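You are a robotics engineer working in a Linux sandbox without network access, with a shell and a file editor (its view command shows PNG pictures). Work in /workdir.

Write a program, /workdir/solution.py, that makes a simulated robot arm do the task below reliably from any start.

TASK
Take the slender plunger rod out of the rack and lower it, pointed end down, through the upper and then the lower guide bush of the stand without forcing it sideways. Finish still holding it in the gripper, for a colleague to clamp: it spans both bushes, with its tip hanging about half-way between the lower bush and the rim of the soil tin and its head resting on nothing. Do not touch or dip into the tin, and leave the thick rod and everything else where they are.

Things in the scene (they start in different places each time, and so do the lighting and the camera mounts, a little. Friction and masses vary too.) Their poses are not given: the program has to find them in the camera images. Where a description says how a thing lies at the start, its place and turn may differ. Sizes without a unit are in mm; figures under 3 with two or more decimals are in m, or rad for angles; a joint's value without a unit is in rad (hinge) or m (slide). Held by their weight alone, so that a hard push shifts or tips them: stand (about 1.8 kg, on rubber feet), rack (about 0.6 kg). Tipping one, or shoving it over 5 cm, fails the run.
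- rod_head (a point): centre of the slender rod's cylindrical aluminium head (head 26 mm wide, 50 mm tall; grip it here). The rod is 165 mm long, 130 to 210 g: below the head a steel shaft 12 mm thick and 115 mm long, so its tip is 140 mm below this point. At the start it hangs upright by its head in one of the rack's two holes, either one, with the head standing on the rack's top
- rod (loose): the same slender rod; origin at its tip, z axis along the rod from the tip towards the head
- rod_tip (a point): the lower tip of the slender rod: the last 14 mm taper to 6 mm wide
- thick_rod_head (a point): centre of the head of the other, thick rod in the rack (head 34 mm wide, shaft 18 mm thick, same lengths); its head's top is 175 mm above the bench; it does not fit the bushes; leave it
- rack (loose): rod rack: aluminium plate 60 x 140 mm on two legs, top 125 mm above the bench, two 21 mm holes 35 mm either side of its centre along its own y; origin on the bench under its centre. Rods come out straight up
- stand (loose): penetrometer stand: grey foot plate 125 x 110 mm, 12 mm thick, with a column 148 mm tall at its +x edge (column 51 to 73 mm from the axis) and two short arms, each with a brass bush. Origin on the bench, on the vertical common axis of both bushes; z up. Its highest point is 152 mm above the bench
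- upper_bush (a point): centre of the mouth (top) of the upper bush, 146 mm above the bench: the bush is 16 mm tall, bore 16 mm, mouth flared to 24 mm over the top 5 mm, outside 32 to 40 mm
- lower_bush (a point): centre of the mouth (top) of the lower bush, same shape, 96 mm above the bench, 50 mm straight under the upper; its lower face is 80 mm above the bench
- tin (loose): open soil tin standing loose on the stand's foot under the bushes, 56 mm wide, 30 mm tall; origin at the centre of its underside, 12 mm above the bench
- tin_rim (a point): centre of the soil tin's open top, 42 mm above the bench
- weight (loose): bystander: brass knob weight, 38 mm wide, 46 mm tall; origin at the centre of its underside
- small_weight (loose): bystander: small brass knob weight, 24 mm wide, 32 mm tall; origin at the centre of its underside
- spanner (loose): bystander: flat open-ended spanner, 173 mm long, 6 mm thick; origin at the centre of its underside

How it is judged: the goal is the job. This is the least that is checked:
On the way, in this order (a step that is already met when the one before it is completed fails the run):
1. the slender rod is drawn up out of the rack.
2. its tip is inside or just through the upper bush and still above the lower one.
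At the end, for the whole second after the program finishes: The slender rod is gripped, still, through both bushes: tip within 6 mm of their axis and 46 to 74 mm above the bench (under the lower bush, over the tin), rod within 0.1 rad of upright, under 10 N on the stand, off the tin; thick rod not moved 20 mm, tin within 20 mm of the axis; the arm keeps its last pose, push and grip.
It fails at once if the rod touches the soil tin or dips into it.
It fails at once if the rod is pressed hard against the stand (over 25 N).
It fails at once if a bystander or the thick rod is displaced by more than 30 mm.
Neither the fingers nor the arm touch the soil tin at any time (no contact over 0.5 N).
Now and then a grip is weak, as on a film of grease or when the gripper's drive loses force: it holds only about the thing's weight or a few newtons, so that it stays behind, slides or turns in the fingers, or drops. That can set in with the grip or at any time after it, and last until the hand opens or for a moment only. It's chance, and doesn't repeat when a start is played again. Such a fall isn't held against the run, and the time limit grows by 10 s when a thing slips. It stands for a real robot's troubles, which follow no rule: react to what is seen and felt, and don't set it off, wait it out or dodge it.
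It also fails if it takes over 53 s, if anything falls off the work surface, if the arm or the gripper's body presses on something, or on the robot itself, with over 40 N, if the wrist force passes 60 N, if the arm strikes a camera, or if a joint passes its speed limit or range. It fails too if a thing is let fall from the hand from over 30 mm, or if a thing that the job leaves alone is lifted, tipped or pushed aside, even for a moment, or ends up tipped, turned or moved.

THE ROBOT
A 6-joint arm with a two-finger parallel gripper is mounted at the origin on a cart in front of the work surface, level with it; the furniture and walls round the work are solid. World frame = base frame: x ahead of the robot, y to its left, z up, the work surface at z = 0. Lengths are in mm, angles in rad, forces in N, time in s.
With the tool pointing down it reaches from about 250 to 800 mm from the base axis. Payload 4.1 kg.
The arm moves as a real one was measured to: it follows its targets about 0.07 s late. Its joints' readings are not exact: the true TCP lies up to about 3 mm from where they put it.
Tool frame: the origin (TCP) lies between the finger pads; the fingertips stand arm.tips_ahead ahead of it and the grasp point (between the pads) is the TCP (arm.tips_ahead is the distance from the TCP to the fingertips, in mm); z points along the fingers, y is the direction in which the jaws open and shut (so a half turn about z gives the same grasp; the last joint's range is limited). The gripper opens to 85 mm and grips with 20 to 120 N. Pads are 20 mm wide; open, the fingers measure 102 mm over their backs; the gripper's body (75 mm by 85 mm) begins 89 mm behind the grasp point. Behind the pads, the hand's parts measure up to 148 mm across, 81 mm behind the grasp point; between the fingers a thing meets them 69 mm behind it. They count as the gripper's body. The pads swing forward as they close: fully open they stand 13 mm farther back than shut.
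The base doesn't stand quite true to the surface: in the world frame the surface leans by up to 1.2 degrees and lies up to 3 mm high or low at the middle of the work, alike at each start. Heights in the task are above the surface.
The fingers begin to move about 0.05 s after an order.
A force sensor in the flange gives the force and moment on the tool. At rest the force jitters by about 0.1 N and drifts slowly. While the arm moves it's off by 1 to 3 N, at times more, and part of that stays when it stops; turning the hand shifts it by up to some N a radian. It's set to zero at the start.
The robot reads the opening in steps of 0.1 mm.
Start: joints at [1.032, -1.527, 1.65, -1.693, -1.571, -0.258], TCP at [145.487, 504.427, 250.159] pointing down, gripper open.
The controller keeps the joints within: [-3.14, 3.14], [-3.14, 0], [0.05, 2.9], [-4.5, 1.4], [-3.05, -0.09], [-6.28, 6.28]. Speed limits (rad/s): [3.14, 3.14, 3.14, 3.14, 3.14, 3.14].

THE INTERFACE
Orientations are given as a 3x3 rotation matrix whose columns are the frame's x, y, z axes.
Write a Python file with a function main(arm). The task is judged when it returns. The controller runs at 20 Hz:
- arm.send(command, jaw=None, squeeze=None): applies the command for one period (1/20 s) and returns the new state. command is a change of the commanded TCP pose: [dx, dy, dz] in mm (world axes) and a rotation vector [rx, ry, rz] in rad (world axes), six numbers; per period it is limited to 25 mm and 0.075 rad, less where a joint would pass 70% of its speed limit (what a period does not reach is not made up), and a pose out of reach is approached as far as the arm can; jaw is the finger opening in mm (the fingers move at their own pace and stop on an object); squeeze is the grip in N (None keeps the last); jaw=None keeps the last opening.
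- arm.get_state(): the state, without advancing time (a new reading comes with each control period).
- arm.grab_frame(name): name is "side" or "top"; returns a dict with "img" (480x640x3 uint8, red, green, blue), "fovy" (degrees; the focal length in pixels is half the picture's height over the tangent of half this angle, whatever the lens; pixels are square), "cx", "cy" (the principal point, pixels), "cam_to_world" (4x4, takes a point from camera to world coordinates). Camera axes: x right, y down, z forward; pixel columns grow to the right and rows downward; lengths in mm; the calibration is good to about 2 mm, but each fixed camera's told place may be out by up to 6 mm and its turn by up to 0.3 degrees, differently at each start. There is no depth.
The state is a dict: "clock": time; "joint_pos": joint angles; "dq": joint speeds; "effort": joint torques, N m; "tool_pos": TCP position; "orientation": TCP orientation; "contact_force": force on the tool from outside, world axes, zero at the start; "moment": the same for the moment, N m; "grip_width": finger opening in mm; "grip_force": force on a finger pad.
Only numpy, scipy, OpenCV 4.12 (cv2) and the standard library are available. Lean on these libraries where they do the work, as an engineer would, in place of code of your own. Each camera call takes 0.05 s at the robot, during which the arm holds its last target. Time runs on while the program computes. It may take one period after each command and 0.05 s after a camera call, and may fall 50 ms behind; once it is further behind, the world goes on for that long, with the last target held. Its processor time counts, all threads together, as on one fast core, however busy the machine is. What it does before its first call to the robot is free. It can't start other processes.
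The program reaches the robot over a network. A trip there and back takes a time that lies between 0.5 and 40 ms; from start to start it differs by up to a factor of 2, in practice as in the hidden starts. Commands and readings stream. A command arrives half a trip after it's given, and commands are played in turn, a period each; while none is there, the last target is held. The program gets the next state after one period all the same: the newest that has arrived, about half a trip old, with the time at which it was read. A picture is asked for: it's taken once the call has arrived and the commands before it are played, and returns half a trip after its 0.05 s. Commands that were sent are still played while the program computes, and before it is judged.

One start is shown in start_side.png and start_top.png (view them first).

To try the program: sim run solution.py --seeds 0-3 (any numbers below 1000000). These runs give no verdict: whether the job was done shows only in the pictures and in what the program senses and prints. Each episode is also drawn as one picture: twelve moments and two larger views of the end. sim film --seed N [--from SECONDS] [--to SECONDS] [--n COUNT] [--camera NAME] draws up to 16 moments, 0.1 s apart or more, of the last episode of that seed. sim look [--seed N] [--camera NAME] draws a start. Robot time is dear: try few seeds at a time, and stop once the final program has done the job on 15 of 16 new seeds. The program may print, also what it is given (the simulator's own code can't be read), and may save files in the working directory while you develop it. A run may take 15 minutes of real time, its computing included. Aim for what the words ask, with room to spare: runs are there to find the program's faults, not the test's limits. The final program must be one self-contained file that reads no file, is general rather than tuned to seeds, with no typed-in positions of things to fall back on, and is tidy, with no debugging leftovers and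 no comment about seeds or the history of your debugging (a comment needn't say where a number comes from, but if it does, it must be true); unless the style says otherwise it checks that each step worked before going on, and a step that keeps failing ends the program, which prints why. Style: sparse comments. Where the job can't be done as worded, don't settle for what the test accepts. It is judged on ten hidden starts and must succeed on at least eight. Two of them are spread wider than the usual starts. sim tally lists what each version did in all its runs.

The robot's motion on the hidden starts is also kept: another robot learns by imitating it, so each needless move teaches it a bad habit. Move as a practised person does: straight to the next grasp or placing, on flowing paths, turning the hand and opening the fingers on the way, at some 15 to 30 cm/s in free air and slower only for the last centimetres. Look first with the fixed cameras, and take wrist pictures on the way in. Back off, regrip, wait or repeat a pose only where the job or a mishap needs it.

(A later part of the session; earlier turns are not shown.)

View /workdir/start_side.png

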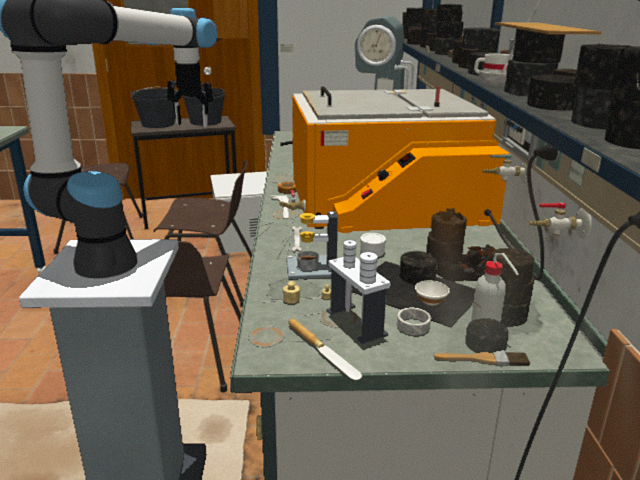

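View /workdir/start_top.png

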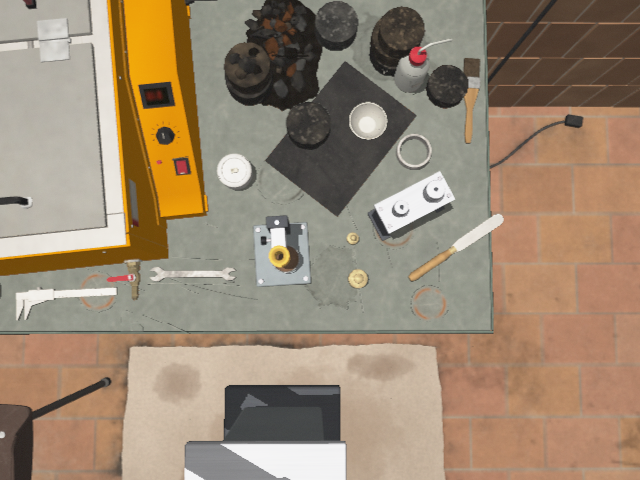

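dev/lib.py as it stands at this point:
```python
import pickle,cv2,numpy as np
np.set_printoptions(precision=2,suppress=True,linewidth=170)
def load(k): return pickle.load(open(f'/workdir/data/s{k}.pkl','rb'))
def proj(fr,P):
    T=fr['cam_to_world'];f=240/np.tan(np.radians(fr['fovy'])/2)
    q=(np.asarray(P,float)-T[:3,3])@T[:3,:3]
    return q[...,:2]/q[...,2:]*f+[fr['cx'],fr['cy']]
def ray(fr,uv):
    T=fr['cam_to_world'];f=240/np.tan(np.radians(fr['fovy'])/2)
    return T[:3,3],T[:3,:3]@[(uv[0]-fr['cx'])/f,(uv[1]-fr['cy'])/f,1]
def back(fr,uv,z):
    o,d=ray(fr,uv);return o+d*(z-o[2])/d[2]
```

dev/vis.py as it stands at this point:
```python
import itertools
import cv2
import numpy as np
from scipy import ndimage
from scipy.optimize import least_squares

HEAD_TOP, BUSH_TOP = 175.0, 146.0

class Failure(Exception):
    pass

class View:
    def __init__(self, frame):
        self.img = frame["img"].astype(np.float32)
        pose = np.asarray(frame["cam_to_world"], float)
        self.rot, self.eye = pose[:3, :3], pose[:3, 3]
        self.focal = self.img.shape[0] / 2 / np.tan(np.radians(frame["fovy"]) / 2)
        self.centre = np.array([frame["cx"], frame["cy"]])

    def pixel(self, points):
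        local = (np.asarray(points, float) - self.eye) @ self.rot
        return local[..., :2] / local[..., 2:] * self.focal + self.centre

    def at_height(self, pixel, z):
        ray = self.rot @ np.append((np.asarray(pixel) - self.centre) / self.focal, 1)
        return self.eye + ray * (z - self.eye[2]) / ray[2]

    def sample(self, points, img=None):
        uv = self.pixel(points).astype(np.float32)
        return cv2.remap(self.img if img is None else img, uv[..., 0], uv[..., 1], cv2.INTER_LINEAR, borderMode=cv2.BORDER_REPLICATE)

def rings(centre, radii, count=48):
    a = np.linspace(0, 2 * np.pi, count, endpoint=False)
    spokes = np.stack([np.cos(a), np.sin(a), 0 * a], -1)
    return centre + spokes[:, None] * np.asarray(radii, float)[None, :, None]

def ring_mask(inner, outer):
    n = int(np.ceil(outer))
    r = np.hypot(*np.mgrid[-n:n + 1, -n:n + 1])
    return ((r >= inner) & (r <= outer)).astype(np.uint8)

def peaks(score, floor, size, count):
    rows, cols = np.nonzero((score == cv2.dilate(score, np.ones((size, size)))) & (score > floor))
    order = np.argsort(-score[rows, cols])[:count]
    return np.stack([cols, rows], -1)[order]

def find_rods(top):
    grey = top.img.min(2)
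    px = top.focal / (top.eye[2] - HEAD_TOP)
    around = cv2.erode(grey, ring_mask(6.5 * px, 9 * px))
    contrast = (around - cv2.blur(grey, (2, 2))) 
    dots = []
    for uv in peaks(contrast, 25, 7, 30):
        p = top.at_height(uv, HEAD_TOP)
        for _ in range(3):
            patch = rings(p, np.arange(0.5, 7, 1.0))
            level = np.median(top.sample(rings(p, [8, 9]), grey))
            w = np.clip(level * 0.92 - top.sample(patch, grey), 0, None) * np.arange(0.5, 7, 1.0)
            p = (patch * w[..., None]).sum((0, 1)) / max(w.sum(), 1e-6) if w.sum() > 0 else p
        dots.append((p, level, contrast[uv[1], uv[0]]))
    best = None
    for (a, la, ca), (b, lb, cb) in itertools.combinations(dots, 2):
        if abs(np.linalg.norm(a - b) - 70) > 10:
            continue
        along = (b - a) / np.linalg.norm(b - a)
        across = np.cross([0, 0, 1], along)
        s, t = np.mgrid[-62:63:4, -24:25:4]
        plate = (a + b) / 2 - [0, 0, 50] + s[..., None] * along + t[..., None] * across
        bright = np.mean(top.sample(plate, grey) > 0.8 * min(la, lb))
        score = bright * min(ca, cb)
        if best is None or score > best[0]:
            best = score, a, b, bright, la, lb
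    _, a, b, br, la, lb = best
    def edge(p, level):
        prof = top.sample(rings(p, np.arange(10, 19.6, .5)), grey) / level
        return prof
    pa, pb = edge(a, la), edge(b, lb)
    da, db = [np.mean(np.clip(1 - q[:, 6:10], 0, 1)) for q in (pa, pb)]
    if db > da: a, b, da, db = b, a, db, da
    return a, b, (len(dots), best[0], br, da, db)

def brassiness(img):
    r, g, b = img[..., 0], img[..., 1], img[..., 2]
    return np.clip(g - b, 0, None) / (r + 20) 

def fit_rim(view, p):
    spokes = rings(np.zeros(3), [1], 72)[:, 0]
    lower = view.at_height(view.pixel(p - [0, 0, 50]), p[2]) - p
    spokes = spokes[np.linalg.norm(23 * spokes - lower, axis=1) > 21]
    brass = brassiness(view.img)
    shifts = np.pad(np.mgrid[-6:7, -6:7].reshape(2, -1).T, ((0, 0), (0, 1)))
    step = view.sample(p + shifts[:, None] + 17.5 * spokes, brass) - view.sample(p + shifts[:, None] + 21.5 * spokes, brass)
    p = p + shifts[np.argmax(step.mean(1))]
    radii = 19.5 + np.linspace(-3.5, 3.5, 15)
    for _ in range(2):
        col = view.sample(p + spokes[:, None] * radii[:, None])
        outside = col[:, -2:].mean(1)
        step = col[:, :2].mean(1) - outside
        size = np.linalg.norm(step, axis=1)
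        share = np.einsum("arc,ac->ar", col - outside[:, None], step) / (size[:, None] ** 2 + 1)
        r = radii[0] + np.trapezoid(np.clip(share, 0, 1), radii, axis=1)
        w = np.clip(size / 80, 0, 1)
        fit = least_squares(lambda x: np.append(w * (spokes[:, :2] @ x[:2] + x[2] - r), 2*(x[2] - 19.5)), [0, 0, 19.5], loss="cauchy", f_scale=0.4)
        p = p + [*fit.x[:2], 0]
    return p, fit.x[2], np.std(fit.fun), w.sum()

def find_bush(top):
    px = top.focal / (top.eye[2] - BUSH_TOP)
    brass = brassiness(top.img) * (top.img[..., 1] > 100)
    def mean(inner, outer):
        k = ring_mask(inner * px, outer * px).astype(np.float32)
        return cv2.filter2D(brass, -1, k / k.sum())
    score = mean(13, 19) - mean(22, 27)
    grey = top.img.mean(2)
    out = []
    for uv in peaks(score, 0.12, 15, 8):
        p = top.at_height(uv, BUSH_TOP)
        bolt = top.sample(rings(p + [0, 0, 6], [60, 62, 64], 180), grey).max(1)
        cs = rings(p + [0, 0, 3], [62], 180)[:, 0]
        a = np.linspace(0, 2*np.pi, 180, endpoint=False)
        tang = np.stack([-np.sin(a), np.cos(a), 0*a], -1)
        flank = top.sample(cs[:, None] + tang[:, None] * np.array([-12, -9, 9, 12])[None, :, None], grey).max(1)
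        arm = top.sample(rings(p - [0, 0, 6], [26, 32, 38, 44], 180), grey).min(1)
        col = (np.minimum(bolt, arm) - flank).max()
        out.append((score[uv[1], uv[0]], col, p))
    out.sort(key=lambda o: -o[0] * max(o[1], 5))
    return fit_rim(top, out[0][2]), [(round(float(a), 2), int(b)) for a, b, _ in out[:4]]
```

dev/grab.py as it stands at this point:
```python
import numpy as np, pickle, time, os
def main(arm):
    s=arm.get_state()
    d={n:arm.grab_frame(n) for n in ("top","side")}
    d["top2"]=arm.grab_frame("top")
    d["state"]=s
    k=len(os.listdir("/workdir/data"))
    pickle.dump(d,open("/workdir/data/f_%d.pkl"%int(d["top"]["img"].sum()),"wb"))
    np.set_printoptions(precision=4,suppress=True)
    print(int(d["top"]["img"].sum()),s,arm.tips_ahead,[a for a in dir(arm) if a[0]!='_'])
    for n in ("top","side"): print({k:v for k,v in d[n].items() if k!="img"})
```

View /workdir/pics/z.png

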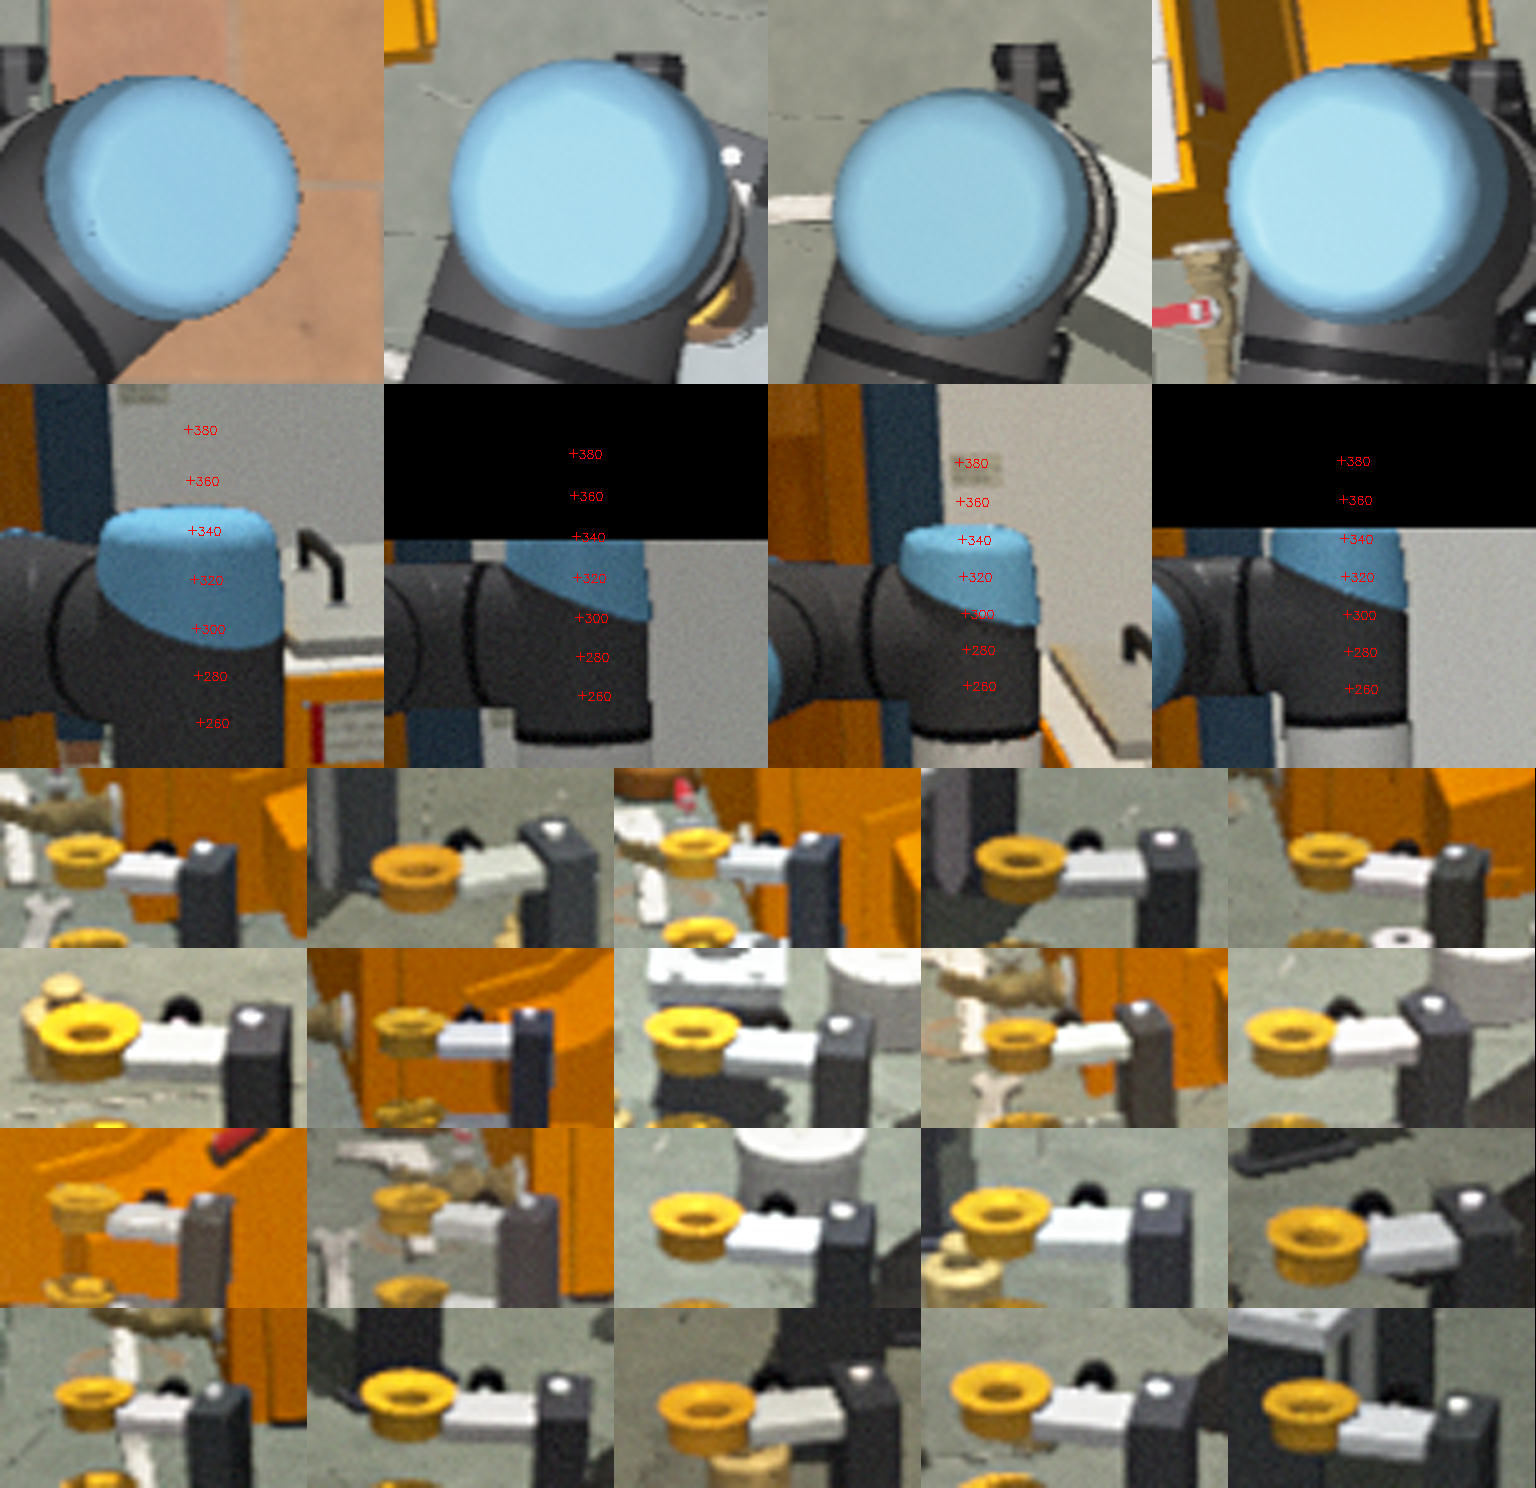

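```bash
cd /workdir; cat >> dev/vis.py <<'E'

def cap_outline(top, tcp):
    u, v = top.pixel(tcp + [0, 0, 335]).astype(int)
    u0, v0 = max(u - 55, 0), max(v - 55, 0)
    crop = top.img[v0:v + 55, u0:u + 55]
    blue = cv2.resize((crop[..., 2] - crop[..., 0]) / (crop[..., 2] + 20), None, fx=3, fy=3, interpolation=cv2.INTER_LINEAR)
    mask = cv2.morphologyEx((blue > 0.17).astype(np.uint8), cv2.MORPH_OPEN, np.ones((7, 7)))
    cs = cv2.findContours(mask, cv2.RETR_EXTERNAL, cv2.CHAIN_APPROX_NONE)[0]
    c = max(cs, key=lambda c: cv2.pointPolygonTest(c, (3.0 * (u - u0), 3.0 * (v - v0)), True))
    return (c[:, 0] - 1) / 3 + [u0, v0]

def cap_model(tcp, pan, shape):
    r1, h1, r2, h2, slope, dx = shape
    a = np.linspace(0, 2 * np.pi, 60, endpoint=False)
    s = np.stack([np.cos(a + pan), np.sin(a + pan), 0 * a], -1)
    up = np.array([0, 0, 1.])
    return tcp + np.vstack([r1 * s + h1 * up + dx * s[0], r2 * s + (h2 - slope * np.cos(a))[:, None] * up])

def find_bolt(top, bush):
    grey = top.img.mean(2)
    n = 180
    spokes = rings(np.zeros(3), [1], n)[:, 0]
    tang = np.cross([0, 0, 1], spokes)
    bolt = top.sample(rings(bush + [0, 0, 6], [60, 62, 64], n), grey).mean(1)
    flank = top.sample(bush + [0, 0, 2] + 62 * spokes[:, None] + tang[:, None] * np.array([-12, -9, 9, 12])[:, None], grey).max(1)
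    arm = top.sample(rings(bush - [0, 0, 6], [26, 32, 38, 44], n), grey).min(1)
    score = np.minimum(bolt, arm) - flank + 0.1 * bolt
    p = bush + [0, 0, 6] + 62 * spokes[np.argmax(score)]
    radii = np.arange(0.5, 7, 1.0)
    for _ in range(4):
        patch = rings(p, radii)
        val = top.sample(patch, grey)
        w = np.clip(val - (np.median(val[:, -1]) + 25), 0, None) * radii
        p = (patch * w[..., None]).sum((0, 1)) / w.sum()
    return p
E
cat > dev/t2.py <<'E'
import sys,time;sys.path.insert(0,'dev')
from lib import *
from vis import *
N=rings(np.zeros(3),[1],36)[:,0,:2]
obs=[]
for k in range(3):
    log,pics=pickle.load(open(f'data/e{k}.pkl','rb'))
    for f in pics[1:]:
        v=View(f['top']);p=f['state']['tool_pos'];obs.append((k,v,p,f['state']['joint_pos'][0],(cap_outline(v,p)@N.T).max(0)))
def res(x,show=False):
    R=[]
    for k,v,p,q,m in obs:
        e=x[6+6*k:12+6*k];P=cap_model(p,q,x[:6]);P=P+e[:3]+np.cross(e[3:]/1000,P-v.eye)
        r=(v.pixel(P)@N.T).max(0)-m;R.append(r)
        if show:
            o=np.linalg.lstsq(N,r)[0];print(k,p,o,np.std(r-N@o))
    return np.r_[np.concatenate(R)/.5,x[6:]/3]
r=least_squares(res,np.r_[35,338,39,312,12,0,np.zeros(18)]);print(r.x[:6],r.x[6:].reshape(3,6));res(r.x,True)
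for k in range(20):
    v=View(load(k)['top']);b=find_bush(v)[0][0];p=find_bolt(v,b);print(k,np.linalg.norm((p-b)[:2]).round(2),np.degrees(np.arctan2(*(p-b)[1::-1])).round())
E
python3 dev/t2.py
```

```text
[ 36.17 338.01  39.46 313.6   16.66  -0.98] [[ 2.64 -1.33  1.    1.99 -0.6  -6.92]
 [-2.84  2.42 -3.3   3.04  1.99 -1.7 ]
 [ 1.55 -1.29  2.31  1.49 -1.19  0.35]]
0 [ 474.43 -353.29  225.  ] [-0.02 -0.03] 0.21579212247460294
0 [ 474.43 -353.29  156.03] [-0.07  0.04] 0.13922004086334186
0 [ 474.6  -353.42  156.41] [ 0.07 -0.14] 0.14618793926357412
0 [ 474.41 -353.23  309.84] [0.04 0.07] 0.23662566692510326
0 [489.22 -17.49 309.86] [-0.04 -0.28] 0.2964247845666289
0 [488.55 -17.7  273.34] [0.02 0.34] 0.23247220066294494
1 [455.42   5.09 224.99] [-0.03  0.03] 0.1729761543810175
1 [455.42   5.09 155.99] [-0.07  0.19] 0.17749986683076813
1 [455.64   5.01 156.39] [ 0.04 -0.11] 0.202717436860951
1 [455.35   5.11 309.86] [ 0.05 -0.09] 0.1809128261665071
1 [ 498.25 -247.28  309.81] [-0.06  0.1 ] 0.12993084133384122
1 [ 498.76 -247.39  207.19] [ 0.08 -0.13] 0.17188803464736177
2 [ 520.59 -191.74  225.02] [-0.01  0.04] 0.20771520037386826
2 [ 520.59 -191.74  156.01] [-0.07  0.09] 0.2354767737128834
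2 [ 520.67 -191.86  156.37] [ 0.07 -0.06] 0.2145294880931577
2 [ 520.54 -191.71  309.83] [-0.03 -0.05] 0.18034579461501551
2 [485.02  58.36 309.85] [-0.11  0.41] 0.1510085188551296
2 [485.23  58.22 287.37] [ 0.14 -0.43] 0.1801100540825994
0 60.37 -19.0
1 59.78 18.0
2 60.13 -16.0
3 60.38 3.0
4 60.36 -17.0
5 59.85 -9.0
6 60.41 -5.0
7 60.0 -11.0
8 60.68 12.0
9 60.22 11.0
10 60.19 -16.0
11 60.42 -19.0
12 60.79 -14.0
13 60.37 -10.0
14 59.93 14.0
15 60.41 -18.0
16 60.45 -7.0
17 59.98 11.0
18 60.04 -17.0
19 60.23 -18.0
```

```bash
cd /workdir; cat >> dev/vis.py <<'E'

UP = np.array([0.0, 0.0, 1.0])
def unit(v): return v / np.linalg.norm(v, axis=-1, keepdims=True)

def side_shift(side, bush, bolt):
    """Pixel offset of the stand in the side view from where it is expected."""
    along = unit((bolt - bush) * [1, 1, 0])
    across = np.cross(UP, along)
    right = unit(np.cross(bush - side.eye, UP))
    curves = [rings(bush - UP, [19.5], 40)[:, 0], rings(bolt - UP, [4.5], 16)[:, 0]]
    corners = [bush + a * along + b * across for a in (51, 73) for b in (-20, 20)]
    corners.sort(key=lambda c: c @ right)
    for foot in (corners[0], corners[-1], bush + 16 * right, bush - 16 * right):
        curves.append(foot - np.linspace(8, 16, 6)[:, None] * UP)
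    curves = [side.pixel(c) for c in curves]
    points = np.vstack(curves).astype(np.float32)
    normals = np.vstack([unit(np.gradient(c, axis=0)) for c in curves])[:, ::-1] * [1, -1]
    root = np.sqrt(side.img)
    gx, gy = (cv2.Sobel(root, -1, *d, ksize=1) for d in ((1, 0), (0, 1)))
    shift = np.zeros(2)
    for step, reach in ((0.7, 12), (0.1, 7)):
        grid = shift + step * np.mgrid[-reach:reach + 1, -reach:reach + 1].reshape(2, -1).T
        uv = (grid[:, None] + points).astype(np.float32)
        edge = sum(cv2.remap(g, uv, None, cv2.INTER_CUBIC if step < 0.5 else cv2.INTER_LINEAR) * normals[:, i, None] for i, g in enumerate((gx, gy)))
        score = np.minimum(np.linalg.norm(edge, axis=2), 7).mean(1)
        shift = grid[np.argmax(score)]
    return shift, score.max(), points + shift
E
cat > dev/t3.py <<'E'
import sys,time;sys.path.insert(0,'dev')
from lib import *
from vis import *
T=[];A=[]
for k in range(20):
    d=load(k);v=View(d['top']);b=find_bush(v)[0][0];p=find_bolt(v,b);s=View(d['side']);t=time.time()
    sh,sc,pts=side_shift(s,b,p);dist=np.linalg.norm(b-s.eye)/s.focal
    print(k,b,sh*dist,round(sc,2),round(time.time()-t,3));A.append(np.r_[b[:2],sh*dist])
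    u,w=s.pixel(b).round().astype(int)
    c=cv2.resize(d['side']['img'][w-16:w+20,u-18:u+43,::-1],None,fx=5,fy=5,interpolation=cv2.INTER_CUBIC)
    for q in pts:cv2.circle(c,tuple(((q-[u-18,w-16])*5+2).round().astype(int)),1,(255,0,0),-1)
    T.append(c)
cv2.imwrite('pics/z.png',np.vstack([np.hstack(T[i:i+5]) for i in range(0,20,5)]))
A=np.array(A);M=np.c_[np.ones(20),(A[:,0]-500)/1000,(A[:,1]+150)/1000];c=np.linalg.lstsq(M,A[:,2:])[0];print(c,(A[:,2:]-M@c).std(0))
E
python3 dev/t3.py
```

View /workdir/pics/z.png

```text
0 [489.27 -17.52 146.  ] [-4.9  -1.72] 6.15 0.011
1 [ 498.29 -247.32  146.  ] [7.08 5.21] 5.73 0.01
2 [485.07  58.34 146.  ] [-4.4  -6.21] 5.73 0.009
3 [ 512.13 -250.14  146.  ] [2.92 1.04] 6.46 0.009
4 [519.7  -74.79 146.  ] [ 3.31 -0.47] 6.34 0.009
5 [ 460.96 -382.1   146.  ] [-2.06 -1.69] 6.21 0.009
6 [535.26  33.25 146.  ] [ 4.35 -5.63] 6.54 0.008
7 [ 537.7  -277.81  146.  ] [-6.16 -2.05] 6.29 0.009
8 [480.66 -27.11 146.  ] [3.65 0.73] 5.82 0.009
9 [ 568.02 -272.77  146.  ] [-11.41  -0.62] 5.96 0.009
10 [589.27  36.7  146.  ] [-3.02 -8.55] 6.01 0.009
11 [440.72  12.66 146.  ] [ 6.52 -6.77] 4.89 0.01
12 [ 575.9  -267.14  146.  ] [-4.99  0.21] 6.25 0.009
13 [ 496.67 -324.18  146.  ] [-5.55 -1.98] 6.54 0.009
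14 [ 556.78 -364.02  146.  ] [-1.12  6.36] 5.67 0.007
15 [445.97 -59.98 146.  ] [0.97 0.48] 6.0 0.008
16 [ 542.12 -305.94  146.  ] [ 3.62 -0.4 ] 6.64 0.008
17 [ 450.89 -351.52  146.  ] [1.37 5.08] 6.13 0.008
18 [ 522.08 -365.84  146.  ] [-3.45 -1.53] 5.93 0.008
19 [ 509.3 -270.7  146. ] [-3.23  3.43] 6.11 0.008
[[ -0.15  -1.18]
 [-41.98 -15.45]
 [  6.19 -16.52]] [4.24 2.93]
```

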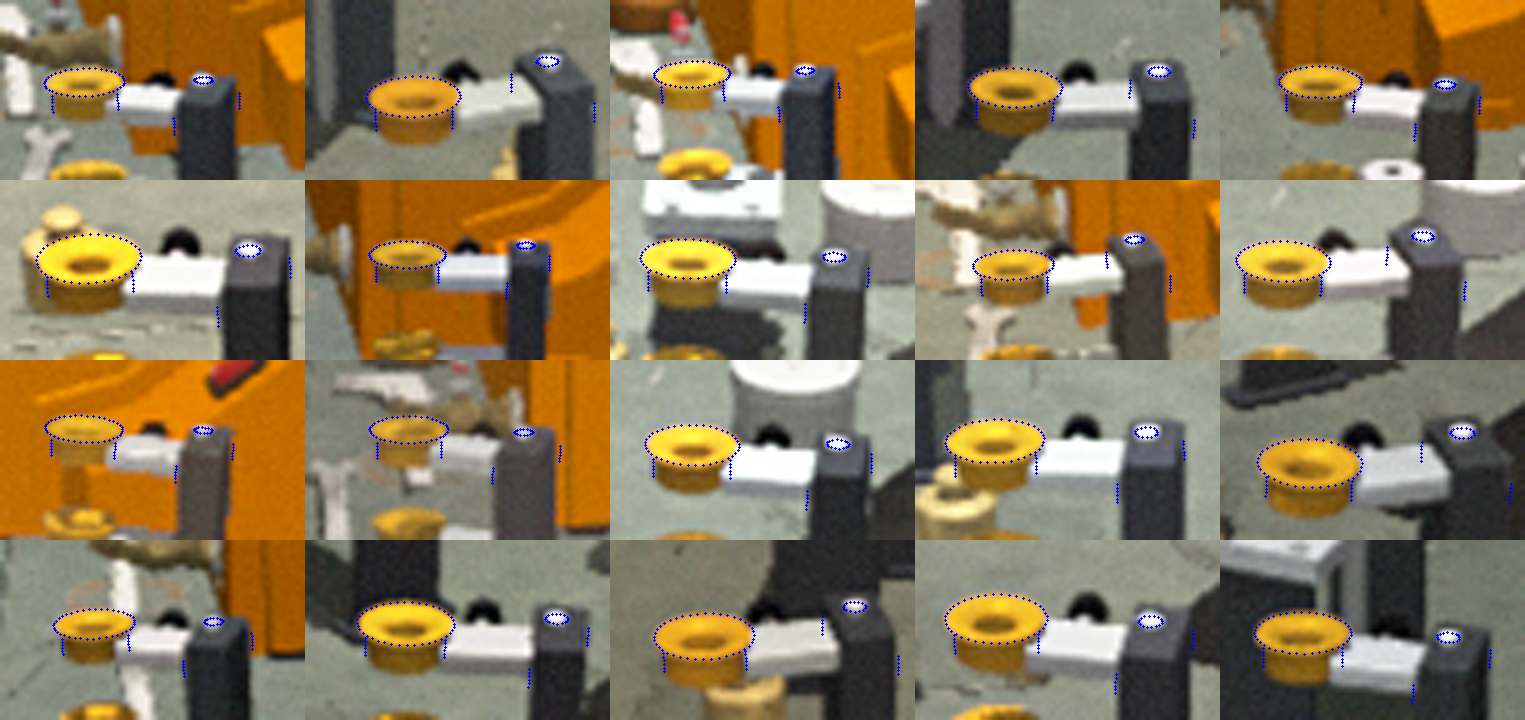

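```bash
cd /workdir; python3 - <<'E'
import sys;sys.path.insert(0,'dev')
from lib import *
T=[]
for k,P in ((5,[(400,-60),(400,-260),(600,-330-90),(590,-60),(400,130)]),(12,[(395,110),(395,-130),(400,-400),(590,-110)])):
    d=load(k);im=d['top']['img'][...,::-1].copy()
    for p in P:cv2.circle(im,tuple(proj(d['top'],[*p,0]).astype(int)),7,(0,0,255))
    T.append(im)
cv2.imwrite('pics/z.png',np.hstack(T))
E
```

View /workdir/pics/z.png

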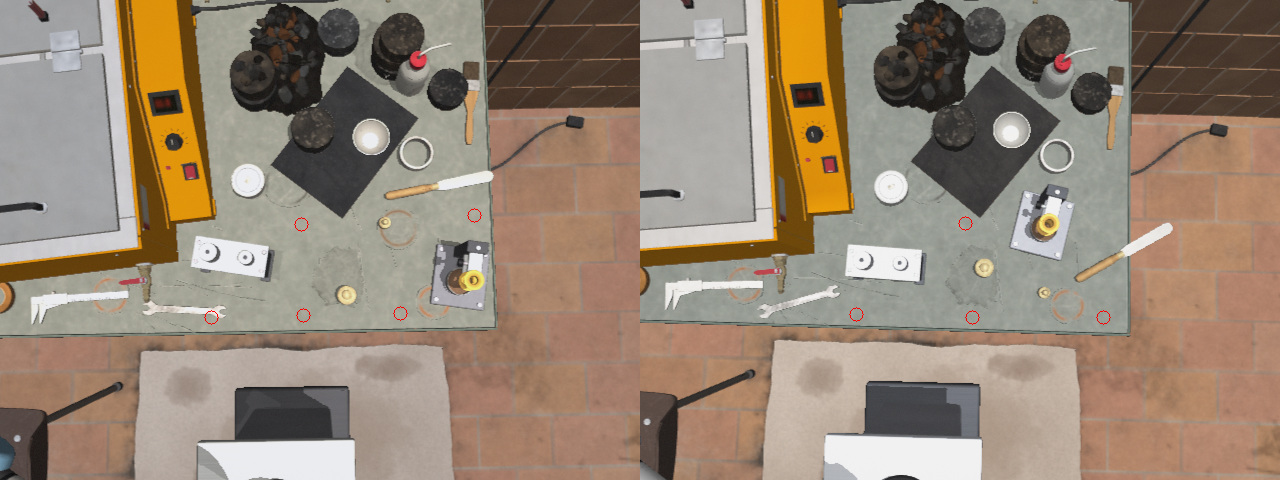

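```bash
cd /workdir; cat > dev/touch.py <<'E'
import numpy as np,pickle
from scipy.spatial.transform import Rotation as Rot
def main(arm):
    st=arm.get_state();pos=np.array(st['tool_pos'],float);R=np.array(st['orientation'])
    key=int(arm.grab_frame('top')['img'].sum())
    P=[(385,110),(390,-130),(400,-400),(590,-110)] if key==125179702 else [(400,-60),(400,-250),(590,-70)]
    def go(p,T,Rg=None):
        nonlocal pos
        p=np.array(p,float);p0=pos.copy();n=int(T*20);rv=np.zeros(3) if Rg is None else Rot.from_matrix(Rg@R.T).as_rotvec();prev=0
        for i in range(1,n+1):
            u=i/n;s=u*u*(3-2*u);d=(p-p0)*(s-prev);s_=arm.send(np.r_[d,rv*(s-prev)],0,40);prev=s;pos=pos+d
        return s_
    Rg=np.array([[0,1,0],[1,0,0],[0,0,-1.]])
    for p in P:
        go([*p,220],1.6,Rg);Rg=None
        go([*p,31],1.1);f0=go(pos,.3)['contact_force'][2];h=[]
        for i in range(70):
            s=arm.send([0,0,-.35,0,0,0]);pos=pos-[0,0,.35];h.append((s['tool_pos'][2],s['contact_force'][2]-f0))
            if h[-1][1]>4:break
        print(p,np.round(h[-3:],2).tolist())
        go([*p,220],1.0)
E
sim run dev/touch.py --seeds 12; sim run dev/touch.py --seeds 5
```

```text
seed 12: ran (25.12 s)
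  peaks (forces smoothed over 0.04 s; joint_speed as a share of its limit): {'wrist_N': 18.24, 'joint_speed': 0.44}
  printed:
    (385, 110) [[19.96, -0.03], [19.61, 0.08], [19.38, 14.95]]
    (390, -130) [[18.55, 0.41], [18.19, 0.11], [17.85, 5.25]]
    (400, -400) [[16.44, 0.45], [16.1, 0.63], [15.91, 10.54]]
    (590, -110) [[19.59, -0.39], [19.23, -0.45], [19.02, 7.8]]
seed 12 drawn, picture: /workdir/pics/film_24_12.png
1 run
seed 5: ran (19.72 s)
  peaks (forces smoothed over 0.04 s; joint_speed as a share of its limit): {'wrist_N': 16.87, 'joint_speed': 0.56}
  printed:
    (400, -60) [[19.14, 0.16], [18.78, -0.03], [18.48, 10.26]]
    (400, -250) [[17.73, -0.34], [17.37, 0.19], [17.12, 11.87]]
    (590, -70) [[20.18, 0.12], [19.82, 0.41], [19.48, 4.05]]
seed 5 drawn, picture: /workdir/pics/film_25_5.png
1 run
```

```bash
cd /workdir; cat > solution.py <<'E'
"""Draw the slender rod from its rack and hold it through both guide bushes. Units: mm, N, s."""
import itertools

import cv2
import numpy as np
from scipy.ndimage import uniform_filter1d
from scipy.optimize import least_squares
from scipy.spatial.transform import Rotation

PERIOD = 0.05
UP = np.array([0.0, 0.0, 1.0])
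HAND_DOWN = np.array([[0.0, 1, 0], [1, 0, 0], [0, 0, -1]])  # jaws across the side camera's view

RACK_TOP, HEAD_TOP, BUSH_TOP = 125.0, 175.0, 146.0
ROD_LENGTH, SHAFT_LENGTH = 165.0, 115.0
GRIP_HEIGHT = 154.0
TIP_HOVER, TIP_GOAL, TIP_CARRY = 164.0, 61.0, 195.0
JAW_OPEN, SQUEEZE = 56.0, 80.0
SENSOR_TO_TCP = 265.0


class Failure(Exception):
    pass


def unit(v):
    return v / np.linalg.norm(v, axis=-1, keepdims=True)


def at(point, z):
    return np.array([point[0], point[1], z])


def spokes(count, phase=0.0):
    a = phase + np.linspace(0, 2 * np.pi, count, endpoint=False)
    return np.stack([np.cos(a), np.sin(a), 0 * a], -1)


def rings(centre, radii, count=48):
    return centre + spokes(count)[:, None] * np.asarray(radii, float)[:, None]


def lattice(reach):
    return np.mgrid[-reach:reach + 1, -reach:reach + 1].reshape(2, -1).T


# Vision

class View:
    def __init__(self, frame):
        self.img = frame["img"].astype(np.float32)
        pose = np.asarray(frame["cam_to_world"], float)
        self.rot, self.eye = pose[:3, :3], pose[:3, 3]
        self.focal = len(self.img) / 2 / np.tan(np.radians(frame["fovy"]) / 2)
        self.centre = np.array([frame["cx"], frame["cy"]])

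    def pixel(self, points):
        local = (points - self.eye) @ self.rot
        return local[..., :2] / local[..., 2:] * self.focal + self.centre

    def at_height(self, pixel, z):
        ray = self.rot @ np.append((pixel - self.centre) / self.focal, 1)
        return self.eye + ray * (z - self.eye[2]) / ray[2]

    def sample(self, points, img):
        return cv2.remap(img, self.pixel(points).astype(np.float32), None, cv2.INTER_LINEAR,
                         borderMode=cv2.BORDER_REPLICATE)

    def ring_mask(self, inner, outer, z):
        scale = self.focal / (self.eye[2] - z)
        n = int(np.ceil(outer * scale))
        r = np.hypot(*np.mgrid[-n:n + 1, -n:n + 1]) / scale
        return ((r >= inner) & (r <= outer)).astype(np.uint8)


def peaks(score, floor, size, count):
    rows, cols = np.nonzero((score == cv2.dilate(score, np.ones((size, size)))) & (score > floor))
    return np.stack([cols, rows], -1)[np.argsort(-score[rows, cols])[:count]]


def spot_centre(top, point, img):
    """Centre of a small bright spot."""
    radii = np.arange(0.5, 7.6)
    for _ in range(4):
        patch = rings(point, radii, 24)
        value = top.sample(patch, img)
        weight = np.clip(value - np.median(value[:, -1]) - 20, 1e-6, None) * radii
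        point = np.average(patch.reshape(-1, 3), 0, weight.ravel())
    return point


def find_heads(top):
    """Tops of the slender and the thick head: two dark dots 70 mm apart over a bright plate."""
    grey = top.img.min(2)
    contrast = cv2.erode(grey, top.ring_mask(6.5, 9, HEAD_TOP)) - cv2.blur(grey, (2, 2))
    dots = [(top.at_height(uv, HEAD_TOP), contrast[uv[1], uv[0]]) for uv in peaks(contrast, 25, 7, 30)]
    s, t = np.mgrid[-62:63:4, -24:25:4][..., None]
    best, pair = 20, None
    for (a, depth_a), (b, depth_b) in itertools.combinations(dots, 2):
        if abs(np.linalg.norm(a - b) - 70) < 11:
            along = unit(b - a)
            plate = top.sample(at((a + b) / 2, RACK_TOP) + s * along + t * np.cross(UP, along), grey)
            score = np.mean(plate > 0.8 * np.median(top.sample(rings(a, [8]), grey))) * min(depth_a, depth_b)
            if score > best:
                best, pair = score, (a, b)
    if pair is None:
        return None

    def fill(head):  # only the thick head's top reaches out to these radii
        level = np.median(top.sample(rings(head, [8, 9]), grey))
        return np.minimum(top.sample(rings(head, [13, 13.5, 14, 14.5]), grey) / level, 1).mean()

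    return sorted((spot_centre(top, head, -grey) for head in pair), key=fill)


def column_evidence(top, bush, grey):
    """For each direction from a bush: a bright arm that leads to a bright bolt on a dark column."""
    out = spokes(180)
    flanks = 61 * out[:, None] + np.cross(UP, out)[:, None] * np.array([[-12], [-9], [9], [12]])
    bolt = top.sample(rings(bush + 6 * UP, [59, 61], 180), grey).mean(1)
    arm = top.sample(rings(bush - 6 * UP, [26, 32, 38, 44], 180), grey).min(1)
    return np.minimum(bolt, arm) - top.sample(bush + 2 * UP + flanks, grey).max(1) + 0.1 * bolt


def fit_rim(top, bush, brass):
    """Centre of the upper bush, from the part of its rim that the lower bush doesn't adjoin."""
    lower = top.at_height(top.pixel(bush - 50 * UP), BUSH_TOP) - bush
    out = spokes(72)
    out = out[np.linalg.norm(23 * out - lower, axis=1) > 21]
    trials = bush + np.pad(lattice(6), ((0, 0), (0, 1)))[:, None]
    drop = top.sample(trials + 17.5 * out, brass) - top.sample(trials + 21.5 * out, brass)
    bush = trials[np.argmax(drop.mean(1)), 0]
    radii = np.linspace(16, 23, 15)
    for _ in range(2):
        colour = top.sample(bush + out[:, None] * radii[:, None], top.img)
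        colour -= colour[:, -2:].mean(1, keepdims=True)
        step = colour[:, :2].mean(1)
        size = np.linalg.norm(step, axis=1)
        share = np.einsum("arc,ac->ar", colour, step) / (size[:, None] ** 2 + 1)
        edge = radii[0] + np.trapezoid(np.clip(share, 0, 1), radii, axis=1)
        weight = np.minimum(size / 80, 1)
        fit = least_squares(lambda x: np.append(weight * (out[:, :2] @ x[:2] + x[2] - edge), 2 * (x[2] - 19.3)),
                            [0, 0, 19.3], loss="cauchy", f_scale=0.4)
        bush = bush + at(fit.x, 0)
    return bush


def find_stand(top):
    """Mouth of the upper bush and the bolt on top of the column."""
    red, green, blue = cv2.split(top.img)
    brass = np.clip(green - blue, 0, None) / (red + 20)
    grey = (red + green + blue) / 3
    inner, outer = top.ring_mask(13, 19, BUSH_TOP), top.ring_mask(22, 27, BUSH_TOP)
    lit = brass * (green > 90)
    score = cv2.filter2D(lit, -1, inner / inner.sum()) - cv2.filter2D(lit, -1, outer / outer.sum())
    best, bush = 15, None
    for uv in peaks(score, 0.12, 15, 8):
        point = top.at_height(uv, BUSH_TOP)
        merit = score[uv[1], uv[0]] * column_evidence(top, point, grey).max()
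        if merit > best:
            best, bush = merit, point
    if bush is None:
        return None
    bush = fit_rim(top, bush, brass)
    toward = spokes(180)[np.argmax(column_evidence(top, bush, grey))]
    return bush, spot_centre(top, bush + 60 * toward + 6 * UP, grey)


def stand_in_side(side, bush, bolt):
    """Pixel of the upper bush's mouth in the side view, by sliding the stand's outline onto edges."""
    along = unit(at(bolt - bush, 0))
    right = unit(np.cross(bush - side.eye, UP))
    corners = sorted((bush + a * along + b * np.cross(UP, along) for a in (51, 72) for b in (-18, 18)),
                     key=lambda corner: corner @ right)
    curves = [bush - UP + 19.5 * spokes(40), bolt - UP + 4.5 * spokes(16)]
    curves += [edge - np.linspace(8, 16, 6)[:, None] * UP
               for edge in (corners[0], corners[-1], bush + 16 * right, bush - 16 * right)]
    curves = [side.pixel(curve) for curve in curves]
    normals = np.vstack([unit(np.gradient(curve, axis=0)) for curve in curves])[:, ::-1] * [1, -1]
    slopes = [cv2.Sobel(np.sqrt(side.img), -1, *order, ksize=1) for order in ((1, 0), (0, 1))]
    shift = np.zeros(2)
    for pitch, reach, blend in ((0.7, 13, cv2.INTER_LINEAR), (0.1, 7, cv2.INTER_CUBIC)):
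        trials = shift + pitch * lattice(reach)
        uv = (trials[:, None] + np.vstack(curves)).astype(np.float32)
        edge = sum(cv2.remap(slope, uv, None, blend) * normals[:, i, None] for i, slope in enumerate(slopes))
        shift = trials[np.argmax(np.minimum(np.linalg.norm(edge, axis=2), 7).mean(1))]
    return side.pixel(bush) + shift


def rod_in_side(side, empty, tip, shift):
    """Offset (to the right, up) of the hanging rod from `tip`, and the match's quality."""
    change = cv2.GaussianBlur(np.sqrt(side.img) - np.sqrt(empty.img), (3, 3), 0.5)
    change = np.linalg.norm(change, axis=2)
    right = unit(np.cross(tip - side.eye, UP))
    up, across = np.mgrid[-50:215:0.5, -32:32.1:0.5]
    uv = side.pixel(tip + up[..., None] * UP + across[..., None] * right) + shift
    patch = np.clip(cv2.remap(change, uv.astype(np.float32), None, cv2.INTER_LINEAR) - 0.5, 0, 1.2)

    z, x = np.mgrid[-16:181:0.5, -14:14.1:0.5]
    sight = tip + 90 * UP - side.eye
    dip = -sight[2] / np.linalg.norm(sight[:2])
    bulge = dip * np.sqrt(np.clip(13 ** 2 - x ** 2, 0, None))
    head = (z > SHAFT_LENGTH - bulge) & (z < ROD_LENGTH + bulge)
    shaft = (z > -3 * dip) & (z < ROD_LENGTH) & (abs(x) <= np.interp(z, [0, 14], [3, 6]))
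    used = (abs(x) < 12) & ((z < SHAFT_LENGTH - 8) | (abs(x) < 10))
    model = np.where(head | shaft, 1.0, -1.0) * used
    score = cv2.matchTemplate(patch - 0.6, model.astype(np.float32), cv2.TM_CCORR) / (0.6 * used.sum())
    row, col = np.unravel_index(np.argmax(score), score.shape)
    return across[0, col] - x[0, 0], up[row, 0] - z[0, 0], score[row, col]


class TopCalibration:
    """Error of the top camera's told pose, from sightings of the blue cap on the arm's wrist."""
    DIRECTIONS = spokes(24)[:, :2]
    SPREAD = np.array([3, 3, 3, 0.003, 0.003, 0.003])

    def __init__(self, top):
        self.top = top
        self.error = np.zeros(6)
        self.sightings = []

    def apparent(self, points, error):
        return points + error[:3] + np.cross(error[3:], points - self.top.eye)

    def true(self, point):
        return 2 * point - self.top.at_height(self.top.pixel(self.apparent(point, self.error)), point[2])

    def extent(self, cap, error):
        return (self.top.pixel(self.apparent(cap, error)) @ self.DIRECTIONS.T).max(0)

    def add(self, top, state):
        out = spokes(60, state["joint_pos"][0])
        crown = 36.2 * out - out[0] + 338 * UP
        skirt = 39.5 * out + (313.6 - 16.7 * out @ out[0])[:, None] * UP
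        cap = state["tool_pos"] + np.vstack([crown, skirt])
        middle = top.pixel(crown.mean(0) + state["tool_pos"])
        crop = cv2.getRectSubPix(top.img, (121, 121), tuple(middle))
        blue = cv2.resize((crop[..., 2] - crop[..., 0]) / (crop[..., 2] + 20), None, fx=3, fy=3)
        mask = cv2.morphologyEx((blue > 0.17).astype(np.uint8), cv2.MORPH_OPEN, np.ones((7, 7)))
        for outline in cv2.findContours(mask, cv2.RETR_EXTERNAL, cv2.CHAIN_APPROX_NONE)[0]:
            if cv2.pointPolygonTest(outline, (181, 181), False) < 0:
                continue
            seen = (((outline[:, 0] - 181) / 3 + middle) @ self.DIRECTIONS.T).max(0)
            if np.linalg.lstsq(self.DIRECTIONS, seen - self.extent(cap, self.error))[1].sum() < 2 * len(seen):
                self.sightings.append((cap, seen))
                self.error = least_squares(self.misfit, self.error, x_scale=self.SPREAD).x
                return True
        return False

    def misfit(self, error):
        return np.concatenate([(self.extent(cap, error) - seen) / 1.5 for cap, seen in self.sightings]
                              + [error / self.SPREAD])


# Motion

def rounded(corners, radius):
    """Dense polyline through the first and last corner, with the others rounded off."""
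    u = np.linspace(0, 1, 30)[:, None]
    points = [corners[0]]
    for before, corner, after in zip(corners, corners[1:], corners[2:]):
        ends = []
        for other in (before, after):
            gap = np.linalg.norm(other - corner)
            share = 1 if other is corners[0] or other is corners[-1] else 0.5
            ends.append(corner + (other - corner) * min(radius / max(gap, 1e-6), share))
        points.extend((1 - u) ** 2 * ends[0] + 2 * u * (1 - u) * corner + u ** 2 * ends[1])
    return np.array(points + [corners[-1]])


def timed(points, speed, accel):
    """Positions and shares of the way, one per period, from rest to rest."""
    knots = np.append(0, np.cumsum(np.linalg.norm(np.diff(points, axis=0), axis=1) + 1e-6))
    way, pitch = np.linspace(0, knots[-1], 300, retstep=True)
    path = np.stack([np.interp(way, knots, axis) for axis in points.T], -1)
    bend = np.linalg.norm(np.gradient(np.gradient(path, pitch, axis=0), pitch, axis=0), axis=1)
    limit = np.minimum(speed ** 2, accel / (uniform_filter1d(bend, 7) + 1e-6))
    limit[[0, -1]] = 0
    pace = np.sqrt((limit + 2 * accel * abs(way[:, None] - way)).min(1))
    clock = np.append(0, np.cumsum(2 * pitch / (pace[1:] + pace[:-1])))
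    done = np.interp(np.arange(-PERIOD, clock[-1] + 3 * PERIOD, PERIOD), clock, way)
    done = uniform_filter1d(done, 4, mode="nearest")[1:]
    done[-1] = way[-1]
    return np.stack([np.interp(done, way, axis) for axis in path.T], -1), done / way[-1]


class Hand:
    def __init__(self, arm):
        self.arm = arm
        self.state = arm.get_state()
        self.pos = np.array(self.state["tool_pos"], float)
        self.turn = Rotation.from_matrix(self.state["orientation"])

    def step(self, pos=None, turn=None, jaw=None):
        pos = self.pos if pos is None else pos
        turn = self.turn if turn is None else turn
        command = np.append(pos - self.pos, (turn * self.turn.inv()).as_rotvec())
        self.state = self.arm.send(command, jaw, SQUEEZE)
        self.pos, self.turn = pos, turn

    def move(self, *corners, speed=280.0, accel=600.0, radius=60.0, frame=None, jaw=None, until=None):
        """Follow a flowing path; False if `until` cut it short."""
        first = self.turn
        swing = np.zeros(3) if frame is None else (Rotation.from_matrix(frame) * first.inv()).as_rotvec()
        for pos, share in zip(*timed(rounded([self.pos, *corners], radius), speed, accel)):
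            self.step(pos, Rotation.from_rotvec(swing * share) * first, jaw)
            if until and until():
                return False
        return True

    def look(self, name):
        view = View(self.arm.grab_frame(name))
        self.state = self.arm.get_state()
        return view

    def close(self):
        for _ in range(30):
            width = self.state["grip_width"]
            self.step(jaw=0)
            if abs(self.state["grip_width"] - width) < 0.3 and (self.state["grip_force"] > 1 or width < 3):
                break
        return self.state["grip_width"]

    def empty(self):
        return self.state["grip_width"] < 17

    def wrench(self):
        return np.append(self.state["contact_force"], self.state["moment"])


def main(arm):
    hand = Hand(arm)
    top, side = hand.look("top"), hand.look("side")
    slender, thick = find_heads(top)
    bush, bolt = find_stand(top)
    mouth_px = stand_in_side(side, bush, bolt)
    calib = TopCalibration(top)

    hand.move(at(slender, 245), at(slender, 216), frame=HAND_DOWN, jaw=JAW_OPEN, radius=150)
    print("cap", calib.add(hand.look("top"), hand.state), calib.true(slender) - slender)
    grip = calib.true(slender)
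    hand.move(at(grip, 190), at(grip, GRIP_HEIGHT), speed=150)
    print("width", hand.close())
    hang = GRIP_HEIGHT - 10
    goal = calib.true(bush)
    if not hand.move(at(grip, TIP_CARRY + hang + 8), at(goal, TIP_CARRY + hang), at(goal, TIP_HOVER + hang), radius=65, until=hand.empty):
        print("lost", hand.pos)
        for _ in range(20): hand.step()
        hand.move(at(hand.pos, 330), np.array([280, 250., 330]))
        hand.look("top"), hand.look("side")
        return
    print("cap", calib.add(hand.look("top"), hand.state))
    now = hand.look("side")
    goal = calib.true(bush) + [0, grip[1] - calib.true(slender)[1], 0]
    tip = hand.state["tool_pos"] - hang * UP
    dx, dz, q = rod_in_side(now, side, tip, mouth_px - side.pixel(goal))
    print("side", goal - tip, dx, dz, q)
    right = unit(np.cross(tip - side.eye, UP))
    goal = goal - dx * right
    hang -= dz
    zero = hand.wrench()
    speed = 0
    worst = 0
    while hand.pos[2] - hang > TIP_GOAL + 0.2 and not hand.empty():
        height = hand.pos[2] - hang
        load = hand.wrench() - zero
        push = np.array([-load[4], load[3], 0]) * 1000 / (SENSOR_TO_TCP + hand.pos[2] - max(BUSH_TOP - 8, height))
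        size = np.linalg.norm(push)
        worst = max(worst, size)
        if size > 0.25:
            goal = goal + push / size * min(0.2 * size, 0.6)
        want = np.interp(height, [TIP_GOAL, TIP_GOAL + 10, 125, 138, 150, 160], [8, 55, 55, 22, 22, 50])
        speed = min(speed + 12, want * np.clip(1.2 - size / 2.5 - max(load[2] - 2, 0) / 3, 0, 1))
        slide = at(goal - hand.pos, 0)
        hand.step(hand.pos + slide * min(1, 0.9 / (np.linalg.norm(slide) + 1e-9)) - speed * PERIOD * UP)
        if hand.state["clock"] > 25: break
    hand.step()
    now = hand.look("side")
    print("end", worst, hand.wrench() - zero, goal, rod_in_side(now, side, hand.state["tool_pos"] - hang * UP, mouth_px - side.pixel(at(goal, BUSH_TOP))))
E
cat > dev/wrap.py <<'E'

import pickle as _pk, os as _os, time as _t, traceback as _tb
_main = main
class _Rec:
    def __init__(s, arm): s.a=arm; s.log=[]; s.pics=[]; s.tips_ahead=arm.tips_ahead
    def get_state(s): return s.a.get_state()
    def send(s,c,jaw=None,squeeze=None):
        st=s.a.send(c,jaw,squeeze); s.log.append((np.array(c),jaw,st)); return st
    def grab_frame(s,n):
        f=s.a.grab_frame(n); s.pics.append((n,f,s.a.get_state())); return f
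def main(arm):
    np.set_printoptions(precision=2,suppress=True,linewidth=170)
    r=_Rec(arm)
    try: _main(r)
    except Exception: print(_tb.format_exc())
    k=len([f for f in _os.listdir('/workdir/data') if f[0]=='r']); name='r%03d_%d'%(k,int(r.pics[0][1]['img'][::7,::7].sum())%1000)
    g=np.array([(s['grip_width'],s['grip_force']) for _,j,s in r.log if s['grip_force']>0]+[(0,0)])[3:-1]
    print('log',name,'grip',g.min(0) if len(g) else 0,g.max(0) if len(g) else 0)
    _pk.dump((r.log,r.pics),open('/workdir/data/%s.pkl'%name,'wb'))
E
cat > dev/go.sh <<'E'
#!/bin/bash
cd /workdir; cat solution.py dev/wrap.py $2 > dev/w.py; sim run dev/w.py --seeds $1 | grep -v "printed:"
E
chmod +x dev/go.sh
python3 - <<'E'
import sys,time;sys.path.insert(0,'dev');sys.path.insert(0,'.')
from lib import *
from solution import *
for k in range(3):
    log,pics=pickle.load(open(f'data/e{k}.pkl','rb'))
    top,side=View(pics[0]['top']),View(pics[0]['side']);t=time.time()
    a,b=find_heads(top);bush,bolt=find_stand(top);m=stand_in_side(side,bush,bolt);print(time.time()-t)
    c=TopCalibration(top)
    for i in (1,5):t=time.time();print(c.add(View(pics[i]['top']),pics[i]['state']),c.true(a)-a,c.true(bush)-bush,time.time()-t)
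    for i in (5,6):t=time.time();print(rod_in_side(View(pics[i]['side']),side,pics[i]['state']['tool_pos']-146*UP,m-side.pixel(bush)),time.time()-t)
E
```

```text
0.06632328033447266
True [-1.48  0.03  0.  ] [-1.43  0.18  0.  ] 0.00861048698425293
True [-1.96 -0.12  0.  ] [-3.37 -0.09  0.  ] 0.0061872005462646484
(np.float64(5.0), np.float64(-2.5), np.float64(0.7671788389749433)) 0.01553654670715332
(np.float64(4.5), np.float64(-3.5), np.float64(0.725581176940911)) 0.01498103141784668
0.0574185848236084
True [ 5.1  -5.43  0.  ] [ 5.12 -5.61  0.  ] 0.006498575210571289
True [ 5.23 -5.65  0.  ] [ 5.63 -6.15  0.  ] 0.005262613296508789
(np.float64(-3.0), np.float64(1.5), np.float64(0.6313337501592488)) 0.017004966735839844
(np.float64(-2.5), np.float64(0.5), np.float64(0.5372742105321671)) 0.018231868743896484
0.0594639778137207
True [-3.39  0.13  0.  ] [-3.39  0.09  0.  ] 0.0045833587646484375
True [-3.45 -0.02  0.  ] [-3.67 -0.25  0.  ] 0.004364728927612305
(np.float64(6.5), np.float64(0.5), np.float64(0.705351054331444)) 0.014681339263916016
(np.float64(6.5), np.float64(-4.0), np.float64(0.710519171738587)) 0.013609647750854492
```

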